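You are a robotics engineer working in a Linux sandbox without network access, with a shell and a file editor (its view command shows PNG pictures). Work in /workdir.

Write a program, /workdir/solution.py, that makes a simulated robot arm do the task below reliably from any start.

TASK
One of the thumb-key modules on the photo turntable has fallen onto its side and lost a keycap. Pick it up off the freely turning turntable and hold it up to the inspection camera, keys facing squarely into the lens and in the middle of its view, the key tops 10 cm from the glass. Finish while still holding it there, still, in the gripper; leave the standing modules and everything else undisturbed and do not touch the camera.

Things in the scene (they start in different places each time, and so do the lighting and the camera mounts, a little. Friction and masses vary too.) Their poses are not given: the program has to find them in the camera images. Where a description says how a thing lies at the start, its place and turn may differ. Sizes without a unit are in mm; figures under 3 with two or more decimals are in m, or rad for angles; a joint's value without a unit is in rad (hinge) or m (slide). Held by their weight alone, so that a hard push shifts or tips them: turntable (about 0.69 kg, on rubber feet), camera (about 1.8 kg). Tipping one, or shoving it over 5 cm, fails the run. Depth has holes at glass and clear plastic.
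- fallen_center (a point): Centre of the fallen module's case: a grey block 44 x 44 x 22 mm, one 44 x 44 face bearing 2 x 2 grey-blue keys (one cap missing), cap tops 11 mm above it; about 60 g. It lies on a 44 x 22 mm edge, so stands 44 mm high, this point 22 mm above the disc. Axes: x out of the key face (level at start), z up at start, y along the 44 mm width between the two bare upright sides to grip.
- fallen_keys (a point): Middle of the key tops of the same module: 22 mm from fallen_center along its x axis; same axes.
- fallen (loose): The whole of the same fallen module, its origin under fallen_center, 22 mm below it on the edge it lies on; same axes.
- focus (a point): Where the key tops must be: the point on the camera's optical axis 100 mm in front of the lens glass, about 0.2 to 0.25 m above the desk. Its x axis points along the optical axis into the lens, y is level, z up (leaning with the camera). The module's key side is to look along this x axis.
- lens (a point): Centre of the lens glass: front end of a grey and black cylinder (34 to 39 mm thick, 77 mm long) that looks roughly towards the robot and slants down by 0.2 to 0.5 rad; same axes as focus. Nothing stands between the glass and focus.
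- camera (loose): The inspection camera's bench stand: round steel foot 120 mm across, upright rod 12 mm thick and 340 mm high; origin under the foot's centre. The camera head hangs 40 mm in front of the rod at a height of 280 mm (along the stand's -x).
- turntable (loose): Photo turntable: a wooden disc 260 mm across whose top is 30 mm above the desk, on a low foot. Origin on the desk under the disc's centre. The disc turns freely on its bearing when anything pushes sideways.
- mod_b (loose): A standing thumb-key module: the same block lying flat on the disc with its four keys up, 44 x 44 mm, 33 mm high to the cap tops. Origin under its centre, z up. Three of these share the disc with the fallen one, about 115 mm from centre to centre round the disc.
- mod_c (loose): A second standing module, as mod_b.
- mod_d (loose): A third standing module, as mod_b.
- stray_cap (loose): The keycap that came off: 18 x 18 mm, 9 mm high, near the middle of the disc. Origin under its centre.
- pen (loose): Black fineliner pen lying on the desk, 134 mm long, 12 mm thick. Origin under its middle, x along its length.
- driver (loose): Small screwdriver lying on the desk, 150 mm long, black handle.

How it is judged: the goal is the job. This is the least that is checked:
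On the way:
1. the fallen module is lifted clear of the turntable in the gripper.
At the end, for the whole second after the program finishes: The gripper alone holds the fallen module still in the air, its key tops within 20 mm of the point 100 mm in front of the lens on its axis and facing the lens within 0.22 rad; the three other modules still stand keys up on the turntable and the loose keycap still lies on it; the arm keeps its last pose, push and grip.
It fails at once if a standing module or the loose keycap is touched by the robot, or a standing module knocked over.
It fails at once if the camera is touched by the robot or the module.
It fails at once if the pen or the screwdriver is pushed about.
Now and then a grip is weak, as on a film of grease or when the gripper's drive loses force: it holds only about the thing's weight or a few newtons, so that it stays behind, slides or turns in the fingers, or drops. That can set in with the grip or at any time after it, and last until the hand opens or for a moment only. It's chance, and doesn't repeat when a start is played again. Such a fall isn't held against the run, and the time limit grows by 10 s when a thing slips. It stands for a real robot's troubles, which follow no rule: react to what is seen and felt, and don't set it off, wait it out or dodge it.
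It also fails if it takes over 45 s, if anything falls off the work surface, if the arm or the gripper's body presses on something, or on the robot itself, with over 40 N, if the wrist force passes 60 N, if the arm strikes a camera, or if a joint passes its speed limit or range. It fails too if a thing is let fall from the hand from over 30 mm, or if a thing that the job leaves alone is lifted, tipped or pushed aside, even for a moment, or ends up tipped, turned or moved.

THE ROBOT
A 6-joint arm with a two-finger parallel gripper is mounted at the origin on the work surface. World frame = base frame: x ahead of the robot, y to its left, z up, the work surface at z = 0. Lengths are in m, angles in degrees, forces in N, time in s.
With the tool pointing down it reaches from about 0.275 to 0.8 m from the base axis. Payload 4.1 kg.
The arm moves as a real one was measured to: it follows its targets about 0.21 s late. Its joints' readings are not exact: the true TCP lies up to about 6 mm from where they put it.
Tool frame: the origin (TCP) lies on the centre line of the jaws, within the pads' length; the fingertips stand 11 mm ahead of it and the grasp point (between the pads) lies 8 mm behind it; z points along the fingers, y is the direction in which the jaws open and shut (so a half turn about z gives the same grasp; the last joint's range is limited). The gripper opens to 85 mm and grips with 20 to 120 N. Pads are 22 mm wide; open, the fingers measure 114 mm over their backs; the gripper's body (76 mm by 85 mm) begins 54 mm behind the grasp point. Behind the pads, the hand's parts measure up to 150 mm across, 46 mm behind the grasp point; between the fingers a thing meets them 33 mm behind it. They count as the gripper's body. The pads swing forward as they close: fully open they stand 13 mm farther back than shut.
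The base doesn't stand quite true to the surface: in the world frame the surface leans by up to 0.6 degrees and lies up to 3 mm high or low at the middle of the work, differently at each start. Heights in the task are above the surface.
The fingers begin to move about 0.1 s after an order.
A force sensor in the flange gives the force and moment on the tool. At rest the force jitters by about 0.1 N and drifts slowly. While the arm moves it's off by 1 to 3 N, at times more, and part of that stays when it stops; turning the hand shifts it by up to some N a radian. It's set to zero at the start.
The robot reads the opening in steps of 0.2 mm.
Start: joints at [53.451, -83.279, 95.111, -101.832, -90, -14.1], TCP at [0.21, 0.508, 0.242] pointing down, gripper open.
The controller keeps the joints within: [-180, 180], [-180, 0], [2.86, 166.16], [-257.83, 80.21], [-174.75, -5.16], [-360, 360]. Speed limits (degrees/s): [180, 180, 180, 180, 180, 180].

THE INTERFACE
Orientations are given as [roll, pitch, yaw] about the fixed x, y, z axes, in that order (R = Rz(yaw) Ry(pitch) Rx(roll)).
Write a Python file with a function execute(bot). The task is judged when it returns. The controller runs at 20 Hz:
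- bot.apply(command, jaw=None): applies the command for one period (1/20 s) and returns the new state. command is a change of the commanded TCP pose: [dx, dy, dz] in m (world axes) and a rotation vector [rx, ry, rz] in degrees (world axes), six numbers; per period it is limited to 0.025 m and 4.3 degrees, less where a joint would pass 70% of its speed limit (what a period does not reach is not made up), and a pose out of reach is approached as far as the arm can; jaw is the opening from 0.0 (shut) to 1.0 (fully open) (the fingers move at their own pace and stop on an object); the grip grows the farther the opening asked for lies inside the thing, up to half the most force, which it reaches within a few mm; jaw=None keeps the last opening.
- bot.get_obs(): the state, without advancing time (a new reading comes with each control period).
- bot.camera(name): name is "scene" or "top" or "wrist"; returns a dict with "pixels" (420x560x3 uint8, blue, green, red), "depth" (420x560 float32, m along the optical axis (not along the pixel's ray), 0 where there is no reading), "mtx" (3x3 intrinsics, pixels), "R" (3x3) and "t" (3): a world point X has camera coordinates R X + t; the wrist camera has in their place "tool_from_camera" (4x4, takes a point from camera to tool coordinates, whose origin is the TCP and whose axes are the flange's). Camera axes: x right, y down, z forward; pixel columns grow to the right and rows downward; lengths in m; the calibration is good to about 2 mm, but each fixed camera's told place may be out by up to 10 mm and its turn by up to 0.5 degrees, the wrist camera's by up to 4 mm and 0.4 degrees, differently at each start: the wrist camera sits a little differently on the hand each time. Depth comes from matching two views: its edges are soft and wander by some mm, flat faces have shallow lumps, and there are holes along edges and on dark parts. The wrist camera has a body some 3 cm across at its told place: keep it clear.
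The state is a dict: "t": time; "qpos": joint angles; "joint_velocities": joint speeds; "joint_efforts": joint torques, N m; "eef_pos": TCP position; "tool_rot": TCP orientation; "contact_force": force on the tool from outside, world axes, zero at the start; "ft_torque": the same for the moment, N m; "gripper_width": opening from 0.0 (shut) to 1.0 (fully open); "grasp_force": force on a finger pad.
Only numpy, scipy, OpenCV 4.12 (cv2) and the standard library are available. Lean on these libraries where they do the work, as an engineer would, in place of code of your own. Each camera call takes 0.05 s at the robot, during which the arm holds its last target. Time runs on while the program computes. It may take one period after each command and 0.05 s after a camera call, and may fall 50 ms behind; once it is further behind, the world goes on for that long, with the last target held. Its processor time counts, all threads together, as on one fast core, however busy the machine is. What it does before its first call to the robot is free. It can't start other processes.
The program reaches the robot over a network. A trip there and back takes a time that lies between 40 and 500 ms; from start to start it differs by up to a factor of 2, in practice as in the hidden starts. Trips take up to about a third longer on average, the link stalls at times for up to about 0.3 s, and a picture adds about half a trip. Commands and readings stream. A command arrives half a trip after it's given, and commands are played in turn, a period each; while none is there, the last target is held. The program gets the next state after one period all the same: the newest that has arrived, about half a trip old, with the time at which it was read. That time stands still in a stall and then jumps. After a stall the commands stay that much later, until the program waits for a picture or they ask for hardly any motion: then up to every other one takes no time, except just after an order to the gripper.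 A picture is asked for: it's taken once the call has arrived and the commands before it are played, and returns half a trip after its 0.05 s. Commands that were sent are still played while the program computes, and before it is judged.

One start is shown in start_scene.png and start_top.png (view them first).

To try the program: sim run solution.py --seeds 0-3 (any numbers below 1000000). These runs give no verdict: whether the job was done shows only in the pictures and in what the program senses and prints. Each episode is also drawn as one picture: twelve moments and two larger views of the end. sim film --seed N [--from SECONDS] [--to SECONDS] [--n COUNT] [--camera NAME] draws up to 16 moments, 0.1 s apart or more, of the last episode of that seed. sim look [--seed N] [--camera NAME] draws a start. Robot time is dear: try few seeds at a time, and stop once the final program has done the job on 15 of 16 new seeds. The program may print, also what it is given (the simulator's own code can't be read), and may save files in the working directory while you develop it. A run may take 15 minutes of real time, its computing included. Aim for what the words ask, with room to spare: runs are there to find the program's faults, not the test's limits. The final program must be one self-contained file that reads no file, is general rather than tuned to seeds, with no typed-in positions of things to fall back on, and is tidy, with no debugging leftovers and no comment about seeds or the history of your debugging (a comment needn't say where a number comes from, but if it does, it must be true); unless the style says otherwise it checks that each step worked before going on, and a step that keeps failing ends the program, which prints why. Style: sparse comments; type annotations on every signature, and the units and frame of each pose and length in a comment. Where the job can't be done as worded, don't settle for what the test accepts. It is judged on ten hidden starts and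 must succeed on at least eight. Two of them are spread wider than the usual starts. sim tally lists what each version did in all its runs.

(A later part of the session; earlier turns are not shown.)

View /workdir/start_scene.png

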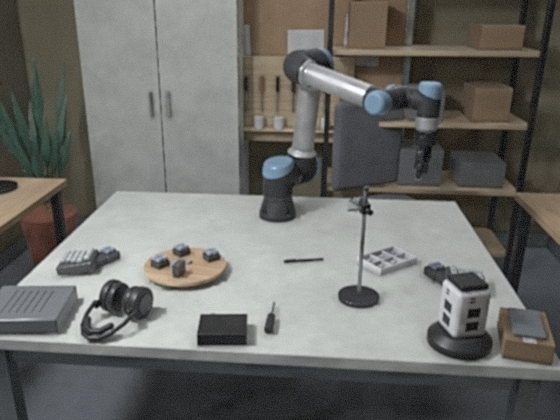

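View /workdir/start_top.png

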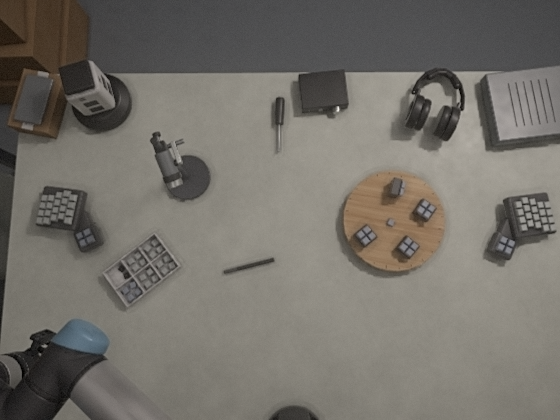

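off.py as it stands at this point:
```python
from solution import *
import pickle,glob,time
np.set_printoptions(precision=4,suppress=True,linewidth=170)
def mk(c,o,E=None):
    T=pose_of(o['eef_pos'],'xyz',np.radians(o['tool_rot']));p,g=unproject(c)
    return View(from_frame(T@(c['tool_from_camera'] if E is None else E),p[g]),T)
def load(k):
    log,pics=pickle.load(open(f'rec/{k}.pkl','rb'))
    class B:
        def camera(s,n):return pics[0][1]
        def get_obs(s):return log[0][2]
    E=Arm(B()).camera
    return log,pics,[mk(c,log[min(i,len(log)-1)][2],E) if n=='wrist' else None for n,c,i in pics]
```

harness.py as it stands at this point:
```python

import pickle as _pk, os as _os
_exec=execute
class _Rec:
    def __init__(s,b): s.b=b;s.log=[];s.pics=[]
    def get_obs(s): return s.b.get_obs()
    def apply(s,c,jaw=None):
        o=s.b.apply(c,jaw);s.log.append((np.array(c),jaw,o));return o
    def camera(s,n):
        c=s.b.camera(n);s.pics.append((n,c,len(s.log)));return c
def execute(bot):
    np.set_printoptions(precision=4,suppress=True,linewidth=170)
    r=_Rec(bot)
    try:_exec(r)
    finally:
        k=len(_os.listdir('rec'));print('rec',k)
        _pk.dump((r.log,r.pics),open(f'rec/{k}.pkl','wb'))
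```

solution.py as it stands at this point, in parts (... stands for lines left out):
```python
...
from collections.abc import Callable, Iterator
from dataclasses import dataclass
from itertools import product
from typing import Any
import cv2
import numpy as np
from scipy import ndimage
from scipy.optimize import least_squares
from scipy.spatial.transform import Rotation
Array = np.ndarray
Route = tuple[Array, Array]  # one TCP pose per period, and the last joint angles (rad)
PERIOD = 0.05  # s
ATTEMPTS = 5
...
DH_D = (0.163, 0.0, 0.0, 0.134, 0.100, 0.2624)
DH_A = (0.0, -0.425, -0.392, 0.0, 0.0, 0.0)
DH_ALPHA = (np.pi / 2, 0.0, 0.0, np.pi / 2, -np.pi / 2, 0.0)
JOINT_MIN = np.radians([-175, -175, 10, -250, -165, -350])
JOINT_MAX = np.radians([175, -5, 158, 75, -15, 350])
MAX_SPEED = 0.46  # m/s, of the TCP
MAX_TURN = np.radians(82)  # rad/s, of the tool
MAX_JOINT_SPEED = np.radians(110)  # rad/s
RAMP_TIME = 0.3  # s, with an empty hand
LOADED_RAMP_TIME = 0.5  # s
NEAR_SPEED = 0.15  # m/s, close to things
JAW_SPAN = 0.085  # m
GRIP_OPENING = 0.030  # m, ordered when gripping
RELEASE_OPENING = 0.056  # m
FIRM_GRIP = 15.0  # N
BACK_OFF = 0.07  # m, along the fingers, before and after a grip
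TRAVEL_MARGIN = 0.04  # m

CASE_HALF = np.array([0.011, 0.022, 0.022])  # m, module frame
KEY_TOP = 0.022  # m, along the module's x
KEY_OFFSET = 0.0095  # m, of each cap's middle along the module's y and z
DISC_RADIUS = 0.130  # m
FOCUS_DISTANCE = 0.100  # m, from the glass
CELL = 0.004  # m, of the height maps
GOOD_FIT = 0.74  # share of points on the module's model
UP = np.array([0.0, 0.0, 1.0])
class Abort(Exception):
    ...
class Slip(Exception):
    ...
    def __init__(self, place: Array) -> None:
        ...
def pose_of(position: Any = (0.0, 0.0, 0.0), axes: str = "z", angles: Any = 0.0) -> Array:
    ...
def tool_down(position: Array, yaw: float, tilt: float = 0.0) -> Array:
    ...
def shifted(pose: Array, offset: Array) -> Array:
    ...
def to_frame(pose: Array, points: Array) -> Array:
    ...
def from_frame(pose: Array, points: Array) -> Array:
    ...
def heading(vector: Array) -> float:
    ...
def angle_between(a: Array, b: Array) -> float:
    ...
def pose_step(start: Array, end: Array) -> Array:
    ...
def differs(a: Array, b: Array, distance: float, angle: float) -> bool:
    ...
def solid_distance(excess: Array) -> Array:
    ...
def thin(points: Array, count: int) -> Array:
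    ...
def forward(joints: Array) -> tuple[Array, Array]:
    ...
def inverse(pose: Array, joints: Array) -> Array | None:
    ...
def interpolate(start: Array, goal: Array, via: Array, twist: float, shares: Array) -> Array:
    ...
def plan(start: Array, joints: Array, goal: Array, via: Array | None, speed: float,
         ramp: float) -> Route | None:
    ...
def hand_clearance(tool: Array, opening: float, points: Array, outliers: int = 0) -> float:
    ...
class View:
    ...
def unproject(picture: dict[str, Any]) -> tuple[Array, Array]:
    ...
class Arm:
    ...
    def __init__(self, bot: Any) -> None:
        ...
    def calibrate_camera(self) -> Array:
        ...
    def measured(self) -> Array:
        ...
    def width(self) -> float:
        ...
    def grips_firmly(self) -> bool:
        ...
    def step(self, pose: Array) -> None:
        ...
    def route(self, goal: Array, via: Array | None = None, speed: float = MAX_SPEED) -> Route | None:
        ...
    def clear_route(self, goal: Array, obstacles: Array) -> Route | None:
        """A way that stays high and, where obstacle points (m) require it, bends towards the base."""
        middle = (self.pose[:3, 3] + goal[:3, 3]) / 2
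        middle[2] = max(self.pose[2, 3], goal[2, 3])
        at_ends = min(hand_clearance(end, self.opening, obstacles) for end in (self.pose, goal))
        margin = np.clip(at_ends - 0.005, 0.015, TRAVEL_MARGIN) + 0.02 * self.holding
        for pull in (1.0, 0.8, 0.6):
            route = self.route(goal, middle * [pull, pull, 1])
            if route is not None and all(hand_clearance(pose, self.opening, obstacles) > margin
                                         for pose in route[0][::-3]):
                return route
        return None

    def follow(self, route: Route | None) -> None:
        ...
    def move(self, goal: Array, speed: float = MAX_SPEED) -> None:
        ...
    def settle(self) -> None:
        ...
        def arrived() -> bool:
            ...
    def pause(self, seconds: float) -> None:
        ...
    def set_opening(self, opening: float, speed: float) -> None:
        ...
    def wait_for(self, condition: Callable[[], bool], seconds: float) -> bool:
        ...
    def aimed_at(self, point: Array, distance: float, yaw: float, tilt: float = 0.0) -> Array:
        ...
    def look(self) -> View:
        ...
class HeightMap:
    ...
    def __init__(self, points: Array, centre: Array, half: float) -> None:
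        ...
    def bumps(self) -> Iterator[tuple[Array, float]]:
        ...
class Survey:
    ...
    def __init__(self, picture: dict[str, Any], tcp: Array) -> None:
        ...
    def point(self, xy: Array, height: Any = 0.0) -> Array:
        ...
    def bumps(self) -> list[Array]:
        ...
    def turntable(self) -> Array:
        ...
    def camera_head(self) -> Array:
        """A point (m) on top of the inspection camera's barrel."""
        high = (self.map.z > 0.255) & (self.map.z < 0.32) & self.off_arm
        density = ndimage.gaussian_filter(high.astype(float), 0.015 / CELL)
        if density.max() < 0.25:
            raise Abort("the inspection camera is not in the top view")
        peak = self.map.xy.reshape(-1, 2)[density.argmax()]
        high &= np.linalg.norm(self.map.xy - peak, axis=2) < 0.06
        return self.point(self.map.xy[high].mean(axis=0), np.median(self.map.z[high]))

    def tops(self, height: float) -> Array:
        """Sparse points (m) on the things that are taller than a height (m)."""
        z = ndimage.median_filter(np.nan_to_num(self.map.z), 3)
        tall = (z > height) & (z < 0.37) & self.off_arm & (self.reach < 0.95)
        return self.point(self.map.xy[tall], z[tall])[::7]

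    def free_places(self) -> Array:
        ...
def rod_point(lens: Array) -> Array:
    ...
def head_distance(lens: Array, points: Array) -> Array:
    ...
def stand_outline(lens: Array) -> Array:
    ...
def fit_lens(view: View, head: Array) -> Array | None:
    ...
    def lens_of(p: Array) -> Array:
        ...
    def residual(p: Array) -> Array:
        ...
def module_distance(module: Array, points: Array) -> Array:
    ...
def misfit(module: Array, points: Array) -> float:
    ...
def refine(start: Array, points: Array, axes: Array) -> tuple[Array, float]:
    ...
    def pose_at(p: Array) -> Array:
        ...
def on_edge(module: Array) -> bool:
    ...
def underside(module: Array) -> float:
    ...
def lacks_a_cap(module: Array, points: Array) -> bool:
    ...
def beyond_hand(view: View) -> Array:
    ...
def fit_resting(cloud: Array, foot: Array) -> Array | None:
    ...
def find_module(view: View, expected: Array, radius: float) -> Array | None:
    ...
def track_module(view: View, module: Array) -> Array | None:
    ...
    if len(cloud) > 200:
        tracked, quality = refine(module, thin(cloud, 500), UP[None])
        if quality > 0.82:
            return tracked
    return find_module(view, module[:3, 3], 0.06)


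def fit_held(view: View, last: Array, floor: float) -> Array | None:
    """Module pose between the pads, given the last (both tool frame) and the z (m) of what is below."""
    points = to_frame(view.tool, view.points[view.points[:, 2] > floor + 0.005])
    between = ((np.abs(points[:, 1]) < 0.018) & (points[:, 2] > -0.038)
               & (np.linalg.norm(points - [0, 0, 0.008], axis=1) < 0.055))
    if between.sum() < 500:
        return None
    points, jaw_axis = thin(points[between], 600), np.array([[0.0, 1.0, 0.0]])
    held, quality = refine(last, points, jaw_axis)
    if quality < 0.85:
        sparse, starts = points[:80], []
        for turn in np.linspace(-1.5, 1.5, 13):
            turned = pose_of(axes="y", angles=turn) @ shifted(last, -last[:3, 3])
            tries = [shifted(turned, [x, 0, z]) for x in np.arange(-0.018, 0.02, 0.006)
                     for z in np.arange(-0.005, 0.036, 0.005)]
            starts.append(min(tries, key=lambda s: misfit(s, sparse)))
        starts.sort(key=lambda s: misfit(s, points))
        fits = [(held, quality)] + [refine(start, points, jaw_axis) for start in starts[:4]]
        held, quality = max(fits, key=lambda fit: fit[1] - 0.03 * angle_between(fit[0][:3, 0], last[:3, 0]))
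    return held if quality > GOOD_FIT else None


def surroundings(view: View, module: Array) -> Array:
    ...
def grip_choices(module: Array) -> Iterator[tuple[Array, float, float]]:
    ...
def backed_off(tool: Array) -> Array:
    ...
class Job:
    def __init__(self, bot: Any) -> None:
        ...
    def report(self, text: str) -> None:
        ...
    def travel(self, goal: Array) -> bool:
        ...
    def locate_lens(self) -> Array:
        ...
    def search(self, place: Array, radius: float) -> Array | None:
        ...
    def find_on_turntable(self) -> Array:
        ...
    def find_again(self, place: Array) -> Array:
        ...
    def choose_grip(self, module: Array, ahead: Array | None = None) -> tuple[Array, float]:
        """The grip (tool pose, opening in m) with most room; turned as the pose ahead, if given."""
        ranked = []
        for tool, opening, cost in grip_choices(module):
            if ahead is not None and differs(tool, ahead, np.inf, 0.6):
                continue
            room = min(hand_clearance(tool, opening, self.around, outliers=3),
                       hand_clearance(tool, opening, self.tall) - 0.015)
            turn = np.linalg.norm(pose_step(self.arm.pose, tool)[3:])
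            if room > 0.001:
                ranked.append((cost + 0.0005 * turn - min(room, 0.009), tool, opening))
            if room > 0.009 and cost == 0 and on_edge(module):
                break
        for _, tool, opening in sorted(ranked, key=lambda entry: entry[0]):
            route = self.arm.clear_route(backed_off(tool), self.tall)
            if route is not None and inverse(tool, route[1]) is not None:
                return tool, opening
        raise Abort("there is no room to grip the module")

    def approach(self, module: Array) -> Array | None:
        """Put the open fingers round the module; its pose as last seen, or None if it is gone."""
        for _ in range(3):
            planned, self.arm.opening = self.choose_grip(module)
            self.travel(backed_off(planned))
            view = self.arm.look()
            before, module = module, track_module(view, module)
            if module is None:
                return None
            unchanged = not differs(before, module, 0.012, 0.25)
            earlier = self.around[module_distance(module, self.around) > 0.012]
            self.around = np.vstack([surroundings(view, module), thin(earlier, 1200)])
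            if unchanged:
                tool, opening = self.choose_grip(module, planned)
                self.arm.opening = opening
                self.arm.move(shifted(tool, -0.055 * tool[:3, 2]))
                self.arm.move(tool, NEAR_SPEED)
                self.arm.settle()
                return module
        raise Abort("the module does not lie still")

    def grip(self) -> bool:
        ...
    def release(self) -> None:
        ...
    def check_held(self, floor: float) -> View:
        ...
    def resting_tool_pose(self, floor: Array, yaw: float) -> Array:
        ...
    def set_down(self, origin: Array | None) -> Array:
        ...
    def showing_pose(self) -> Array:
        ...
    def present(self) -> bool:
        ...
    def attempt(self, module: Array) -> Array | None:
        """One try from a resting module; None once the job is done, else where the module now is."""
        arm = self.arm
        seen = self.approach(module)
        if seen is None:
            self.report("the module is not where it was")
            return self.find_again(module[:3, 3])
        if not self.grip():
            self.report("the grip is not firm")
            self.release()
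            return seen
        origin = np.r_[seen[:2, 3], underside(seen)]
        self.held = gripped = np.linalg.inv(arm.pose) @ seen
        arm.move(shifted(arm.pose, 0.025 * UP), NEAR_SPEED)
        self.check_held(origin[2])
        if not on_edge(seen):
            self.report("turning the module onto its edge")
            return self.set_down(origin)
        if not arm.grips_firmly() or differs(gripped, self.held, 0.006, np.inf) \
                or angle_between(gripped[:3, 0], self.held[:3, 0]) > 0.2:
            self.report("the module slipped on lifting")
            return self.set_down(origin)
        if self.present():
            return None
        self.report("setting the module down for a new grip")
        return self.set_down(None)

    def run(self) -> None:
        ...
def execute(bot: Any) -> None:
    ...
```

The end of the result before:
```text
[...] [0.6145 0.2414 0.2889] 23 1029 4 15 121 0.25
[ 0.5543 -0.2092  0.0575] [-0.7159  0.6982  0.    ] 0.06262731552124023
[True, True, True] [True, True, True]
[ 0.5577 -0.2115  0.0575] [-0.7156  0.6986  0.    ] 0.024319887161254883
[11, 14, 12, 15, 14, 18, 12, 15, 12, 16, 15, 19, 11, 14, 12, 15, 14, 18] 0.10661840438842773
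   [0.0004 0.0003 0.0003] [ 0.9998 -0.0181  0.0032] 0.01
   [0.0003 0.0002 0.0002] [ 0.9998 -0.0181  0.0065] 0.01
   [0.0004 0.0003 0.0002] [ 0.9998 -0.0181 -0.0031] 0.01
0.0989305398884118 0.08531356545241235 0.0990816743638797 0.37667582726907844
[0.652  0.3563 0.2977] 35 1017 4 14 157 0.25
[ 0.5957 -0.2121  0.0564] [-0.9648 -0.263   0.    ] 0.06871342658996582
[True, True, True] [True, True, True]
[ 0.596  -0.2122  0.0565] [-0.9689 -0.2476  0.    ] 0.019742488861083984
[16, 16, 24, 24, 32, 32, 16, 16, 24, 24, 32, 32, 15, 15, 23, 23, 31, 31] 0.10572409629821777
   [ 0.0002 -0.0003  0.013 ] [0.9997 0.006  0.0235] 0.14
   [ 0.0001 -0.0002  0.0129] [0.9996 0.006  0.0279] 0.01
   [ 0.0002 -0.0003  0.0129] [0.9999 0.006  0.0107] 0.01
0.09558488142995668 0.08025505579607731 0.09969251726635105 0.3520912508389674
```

```bash
cd /workdir; cat > ed.py <<'E'
s=open('solution.py').read()
def rep(a,b):
    global s
    assert s.count(a)==1,a
    s=s.replace(a,b)
def between(a,b,new):
    global s
    i=s.index(a);j=s.index(b,i) if b else len(s)
    s=s[:i]+new+s[j:]
def save(): open('solution.py','w').write(s)
E
python - <<'E'
from ed import *
rep(" & self.off_arm & (self.reach < 0.95)"," & self.off_arm")
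rep("margin = np.clip(at_ends - 0.005, 0.015, TRAVEL_MARGIN) + 0.02 * self.holding","margin = np.clip(at_ends - 0.005, LEAST_MARGIN, TRAVEL_MARGIN + KEY_TOP * self.holding)")
rep("TRAVEL_MARGIN = 0.04  # m\n","TRAVEL_MARGIN = 0.04  # m, between the hand and tall things\nLEAST_MARGIN = 0.025  # m, where a way begins or ends closer than that\n")
rep("self.tall) - 0.015)","self.tall) - LEAST_MARGIN)")
rep("self.travel(backed_off(planned))","self.arm.follow(self.arm.clear_route(backed_off(planned), self.tall))")
rep("self.held = gripped = np.linalg.inv(arm.pose) @ seen","self.held = gripped = squared(np.linalg.inv(arm.pose) @ seen)")
rep("""def fit_held""",'''def squared(held: Array) -> Array:
    """A module pose (tool frame) as the closed pads leave it: centred and flat against them."""
    return pose_of(held[:3, 3] * [1, 0, 1], "YX", [-np.arctan2(held[2, 0], held[0, 0]), np.pi])


def fit_held''')
rep("""differs(gripped, self.held, 0.006, np.inf) \\
                or angle_between(gripped[:3, 0], self.held[:3, 0]) > 0.2:""","differs(gripped, self.held, 0.006, 0.2):")
save()
E
cat > harness.py <<'E'

import pickle as _pk, os as _os
_exec=execute
class _Rec:
    def __init__(s,b): s.b=b;s.log=[];s.pics=[];s.n=0;s.weak=[]
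    def get_obs(s): return s.b.get_obs()
    def apply(s,c,jaw=None):
        if s.log and s.log[-1][2]['grasp_force']>15 or s.n: s.n+=1
        if _DROP and _DROP<=s.n<_DROP+_LEN: jaw=_JAW
        o=s.b.apply(c,jaw);s.log.append((np.array(c),jaw,o))
        if s.n and jaw<.36 and o['grasp_force']<15 and o['gripper_width']<.53:s.weak.append(round(o['t'],1))
        return o
    def camera(s,n):
        c=s.b.camera(n);s.pics.append((n,c,len(s.log)));return c
_rep=Job.report
def _r(self,t):
    _rep(self,t+f"  held {self.held[:3,3]*1000} {self.held[:3,0]} F={self.arm.state['grasp_force']:.0f}")
    if t.startswith('done'):
        k=np.linalg.inv(self.lens)@self.arm.measured()@self.held@pose_of([KEY_TOP,0,0])
        print('keys in lens frame',k[:3,3]*1000,k[:3,0],'lens',self.lens[:3,3],self.lens[:3,0])
Job.report=_r
def execute(bot):
    np.set_printoptions(precision=2,suppress=True,linewidth=170)
    r=_Rec(bot)
    try:_exec(r)
    finally:
        k=_os.getpid()*1000+len(_os.listdir('rec'));print('rec',k,'weak',r.weak[:1],r.weak[-1:],len(r.weak))
        _pk.dump((r.log,r.pics),open(f'rec/{k}.pkl','wb'))
E
cat > mk.sh <<'E'
(cat solution.py; echo "_DROP=${1:-0};_LEN=${2:-8};_JAW=${3:-0.6}"; cat harness.py) > dev.py
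E
sh mk.sh; sim run dev.py --seeds 4-11
```

```text
seed 4: ran (18.59 s, 0.07 s of it while the program computed)
  peaks (forces smoothed over 0.04 s; joint_speed as a share of its limit): {'wrist_N': 2.49, 'joint_speed': 0.59}
  printed:
     17.1 s  done: the keys are held at the focus  held [ 0.14 -0.21  0.37] [1.   0.   0.01] F=61
    keys in lens frame [-100.12    0.14   -0.04] [ 1.  0. -0.] lens [0.63 0.28 0.27] [0.94 0.03 0.35]
    rec 8952006 weak [] [] 0
seed 5: ran (18.05 s, 0.07 s of it while the program computed)
  peaks (forces smoothed over 0.04 s; joint_speed as a share of its limit): {'wrist_N': 4.73, 'joint_speed': 0.59}
  printed:
     16.6 s  done: the keys are held at the focus  held [0.13 0.33 0.64] [1. 0. 0.] F=61
    keys in lens frame [-100.18   -0.17   -0.08] [1. 0. 0.] lens [0.58 0.37 0.27] [ 0.91 -0.09  0.4 ]
    rec 8951005 weak [] [] 0
seed 6: ran (19.42 s, 0.12 s of it while the program computed)
  peaks (forces smoothed over 0.04 s; joint_speed as a share of its limit): {'wrist_N': 4.08, 'joint_speed': 0.56}
  printed:
     17.9 s  done: the keys are held at the focus  held [ 0.29 -0.27  0.58] [ 1.    0.   -0.01] F=61
    keys in lens frame [-100.15   -0.18   -0.15] [ 1.   -0.   -0.01] lens [0.51 0.33 0.27] [0.92 0.15 0.36]
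    rec 8954007 weak [] [] 0
seed 7: ran (16.95 s, 0.14 s of it while the program computed)
  peaks (forces smoothed over 0.04 s; joint_speed as a share of its limit): {'wrist_N': 3.93, 'joint_speed': 0.54}
  printed:
     15.5 s  done: the keys are held at the focus  held [0.56 0.05 0.21] [ 1.  0. -0.] F=61
    keys in lens frame [-99.97  -0.16  -0.14] [ 1.  0. -0.] lens [0.62 0.31 0.27] [0.92 0.19 0.35]
    rec 8953004 weak [] [] 0
seed 8: ran (18.37 s, 0.15 s of it while the program computed)
  peaks (forces smoothed over 0.04 s; joint_speed as a share of its limit): {'wrist_N': 2.83, 'joint_speed': 0.58}
  printed:
     16.9 s  done: the keys are held at the focus  held [0.3  0.34 0.03] [ 1.  0. -0.] F=61
    keys in lens frame [-100.02   -0.3     0.06] [ 1.   -0.    0.01] lens [0.59 0.26 0.27] [0.92 0.15 0.37]
    rec 10042008 weak [] [] 0
seed 9: ran (17.38 s, 0.08 s of it while the program computed)
  peaks (forces smoothed over 0.04 s; joint_speed as a share of its limit): {'wrist_N': 3.93, 'joint_speed': 0.6}
  printed:
     15.9 s  done: the keys are held at the focus  held [-0.23 -0.06  0.39] [1. 0. 0.] F=61
    keys in lens frame [-100.08    0.13   -0.1 ] [ 1.  0. -0.] lens [0.63 0.33 0.27] [ 0.95 -0.05  0.31]
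    rec 10088009 weak [] [] 0
seed 10: ran (16.09 s, 0.07 s of it while the program computed)
  peaks (forces smoothed over 0.04 s; joint_speed as a share of its limit): {'wrist_N': 2.62, 'joint_speed': 0.59}
  printed:
     14.7 s  done: the keys are held at the focus  held [ 0.04 -0.42 -0.12] [1. 0. 0.] F=61
    keys in lens frame [-100.12   -0.06    0.07] [ 1. -0.  0.] lens [0.58 0.31 0.27] [0.93 0.29 0.24]
    rec 10259010 weak [] [] 0
seed 11: ran (17.54 s, 0.06 s of it while the program computed)
  peaks (forces smoothed over 0.04 s; joint_speed as a share of its limit): {'wrist_N': 3.48, 'joint_speed': 0.57}
  printed:
     16.1 s  done: the keys are held at the focus  held [ 0.14 -0.08  0.46] [1.   0.   0.01] F=61
    keys in lens frame [-100.16    0.04   -0.01] [ 1. -0. -0.] lens [0.59 0.25 0.26] [ 0.94 -0.03  0.34]
    rec 10306011 weak [] [] 0
seed 4 drawn, picture: /workdir/pics/film_22_4.png
seed 5 drawn, picture: /workdir/pics/film_22_5.png
seed 6 drawn, picture: /workdir/pics/film_22_6.png
seed 7 drawn, picture: /workdir/pics/film_22_7.png
seed 8 drawn, picture: /workdir/pics/film_22_8.png
seed 9 drawn, picture: /workdir/pics/film_22_9.png
seed 10 drawn, picture: /workdir/pics/film_22_10.png
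seed 11 drawn, picture: /workdir/pics/film_22_11.png
8 run
```

View /workdir/pics/film_22_6.png

```bash
cd /workdir; sh mk.sh 72 8 0.6; sim run dev.py --seeds 12-15
```

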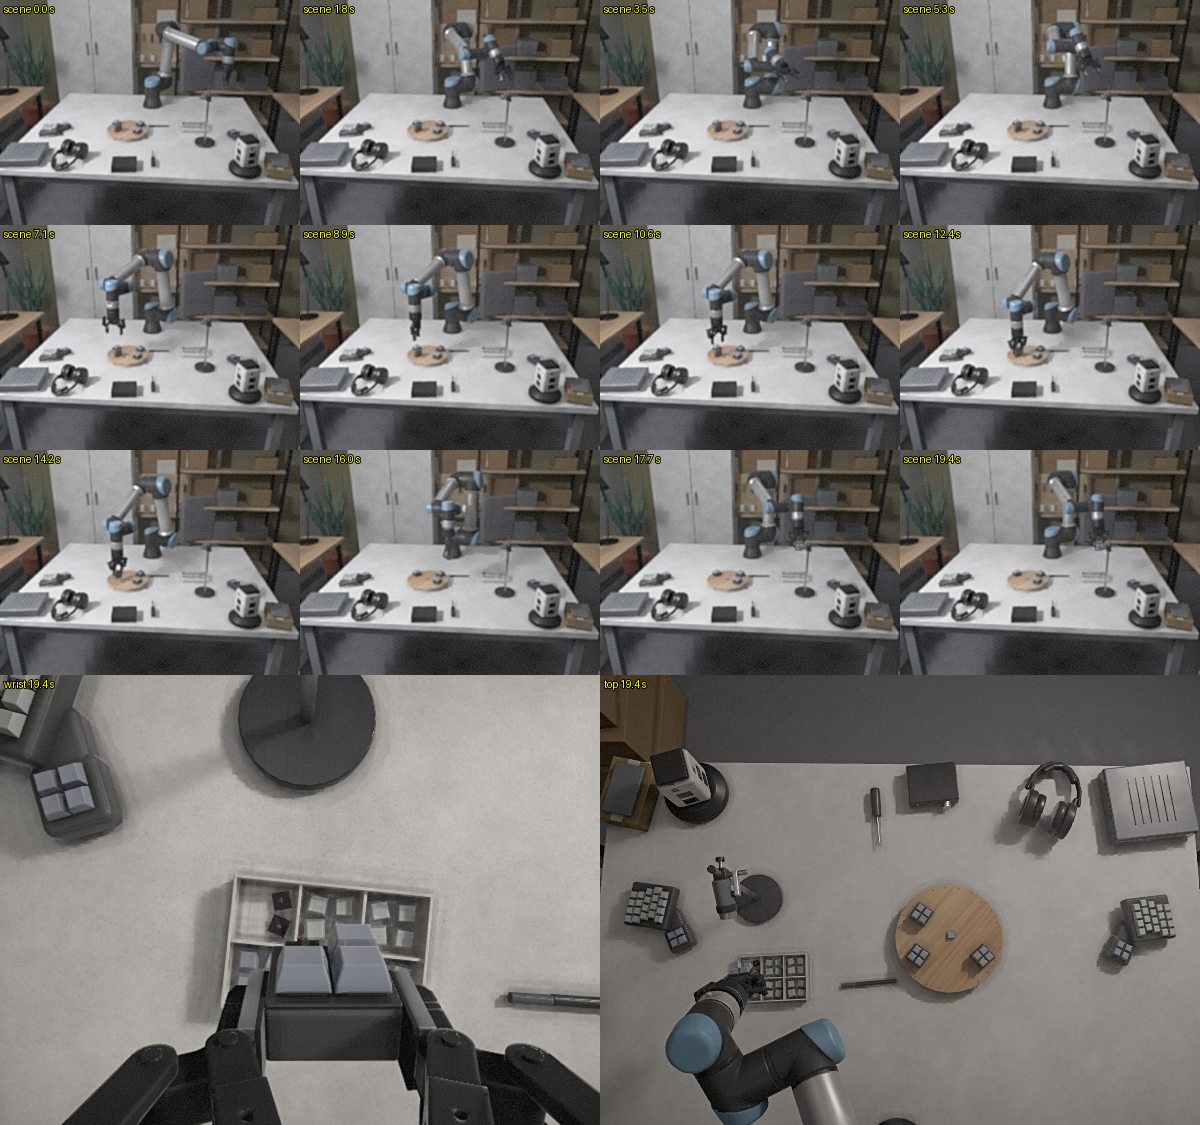

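```text
seed 12: ran (17.49 s, 0.07 s of it while the program computed)
  peaks (forces smoothed over 0.04 s; joint_speed as a share of its limit): {'wrist_N': 3.55, 'joint_speed': 0.55}
  printed:
    stopped: the module cannot be made out between the fingers
    rec 16934012 weak [] [] 0
seed 13: stopped at 31.14 s: the arm or the gripper's body pressed on something with over 40 N (arm forearm on cam_head_c0) (31.14 s, 0.23 s of it while the program computed)
  peaks (forces smoothed over 0.04 s; joint_speed as a share of its limit): {'wrist_N': 2.98, 'joint_speed': 0.57}
  printed:
     15.2 s  the module fell out of the fingers  held [-0.41  0.13  0.48] [ 1.    0.   -0.01] F=0
     27.2 s  turning the module onto its edge  held [-7.94  0.31 13.9 ] [ 0.71  0.   -0.7 ] F=60
    rec 16932015 weak [15.2] [20.9] 95
seed 14: ran (18.02 s, 0.07 s of it while the program computed)
  peaks (forces smoothed over 0.04 s; joint_speed as a share of its limit): {'wrist_N': 3.08, 'joint_speed': 0.53}
  printed:
    stopped: the module cannot be made out between the fingers
    rec 16933013 weak [] [] 0
seed 15: ran (21.7 s, 0.06 s of it while the program computed)
  peaks (forces smoothed over 0.04 s; joint_speed as a share of its limit): {'wrist_N': 3.51, 'joint_speed': 0.55}
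  printed:
     11.5 s  the module slipped on lifting  held [0.31 0.13 0.04] [1.   0.   0.01] F=5
     20.3 s  done: the keys are held at the focus  held [ 0.65 -0.11  0.22] [1. 0. 0.] F=61
    keys in lens frame [-100.13    0.08   -0.11] [ 1. -0. -0.] lens [0.65 0.18 0.27] [0.89 0.36 0.27]
    rec 16939014 weak [10.4] [12.3] 33
seed 12 drawn, picture: /workdir/pics/film_26_12.png
seed 13 drawn, picture: /workdir/pics/film_26_13.png
seed 14 drawn, picture: /workdir/pics/film_26_14.png
seed 15 drawn, picture: /workdir/pics/film_26_15.png
4 run
```

View /workdir/pics/film_26_13.png

```bash
cd /workdir; python - <<'E'
from off import *
log,pics,V=load(16932015)
for n,c,i in pics: o=log[min(i,len(log)-1)][2];print(n,round(o['t'],1),o['eef_pos'],o['qpos'].round())
print(log[-1][2]['qpos'],log[-1][2]['eef_pos'])
p=[c['pixels'] for n,c,i in pics[7:]];p+=[p[0]*0]*(-len(p)%3)
cv2.imwrite('a.png',np.vstack([np.hstack(p[i:i+3]) for i in range(0,len(p),3)]))
E
```

View /workdir/a.png

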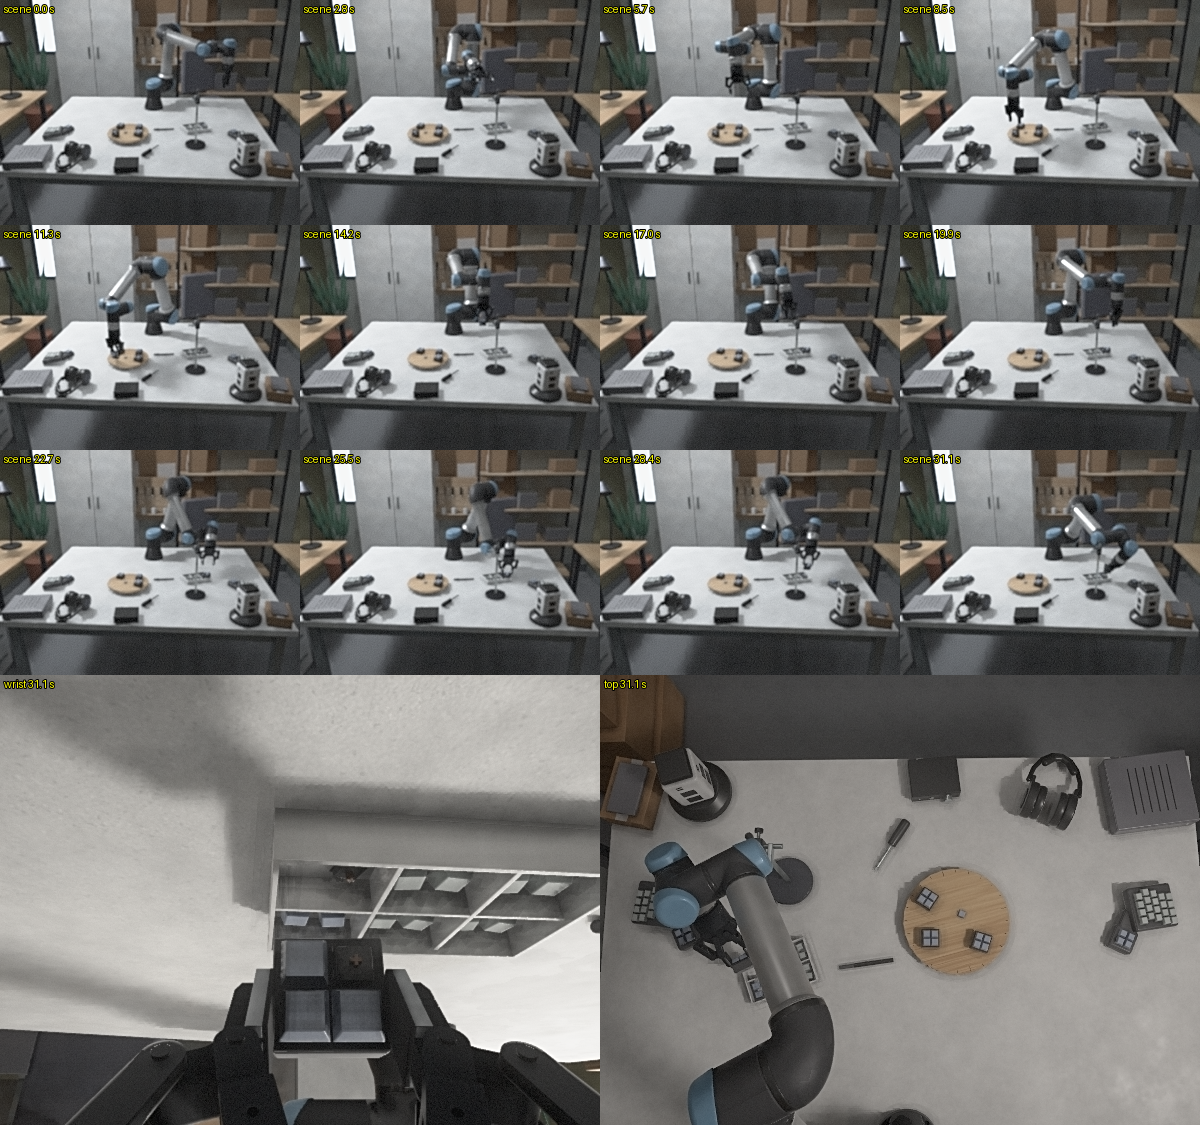

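```text
wrist 0.5 [0.21   0.5083 0.2423] [  53.  -83.   95. -102.  -90.  -14.]
top 0.5 [0.21   0.5083 0.2423] [  53.  -83.   95. -102.  -90.  -14.]
wrist 2.7 [0.4986 0.2253 0.3509] [  -3. -103.  137. -189.  -64.  -11.]
wrist 4.4 [0.5244 0.2376 0.391 ] [   4. -103.  113. -143.  -75.  -16.]
wrist 6.8 [ 0.5987 -0.2016  0.1788] [ -31.  -70.   88. -108.  -90.  -13.]
wrist 8.3 [ 0.5872 -0.194   0.129 ] [ -31.  -69.   95. -116.  -90.   -0.]
wrist 11.8 [ 0.5871 -0.1934  0.0836] [ -31.  -66.   98. -122.  -90.    1.]
wrist 15.2 [0.4197 0.2906 0.243 ] [  23.  -95.  111. -120.  -96.   24.]
wrist 16.9 [0.3925 0.2586 0.2545] [  12. -106.  121. -124.  -83.  -21.]
top 19.0 [0.21   0.5083 0.2423] [  53.  -83.   95. -102.  -90.  -14.]
wrist 20.9 [0.4388 0.3748 0.169 ] [  27.  -77.   99. -112.  -90.  -15.]
wrist 23.5 [0.3665 0.38   0.1012] [  50.  -70.  129. -178. -131.   64.]
wrist 27.2 [0.4112 0.371  0.0824] [  45.  -65.  127. -184. -129.   59.]
wrist 30.3 [0.4299 0.3787 0.1131] [ 27. -47.  62. -61. -89.   1.]
[ 27.2015 -46.2755  63.8451 -63.2339 -88.6148   1.4164] [0.4301 0.3788 0.0943]
```

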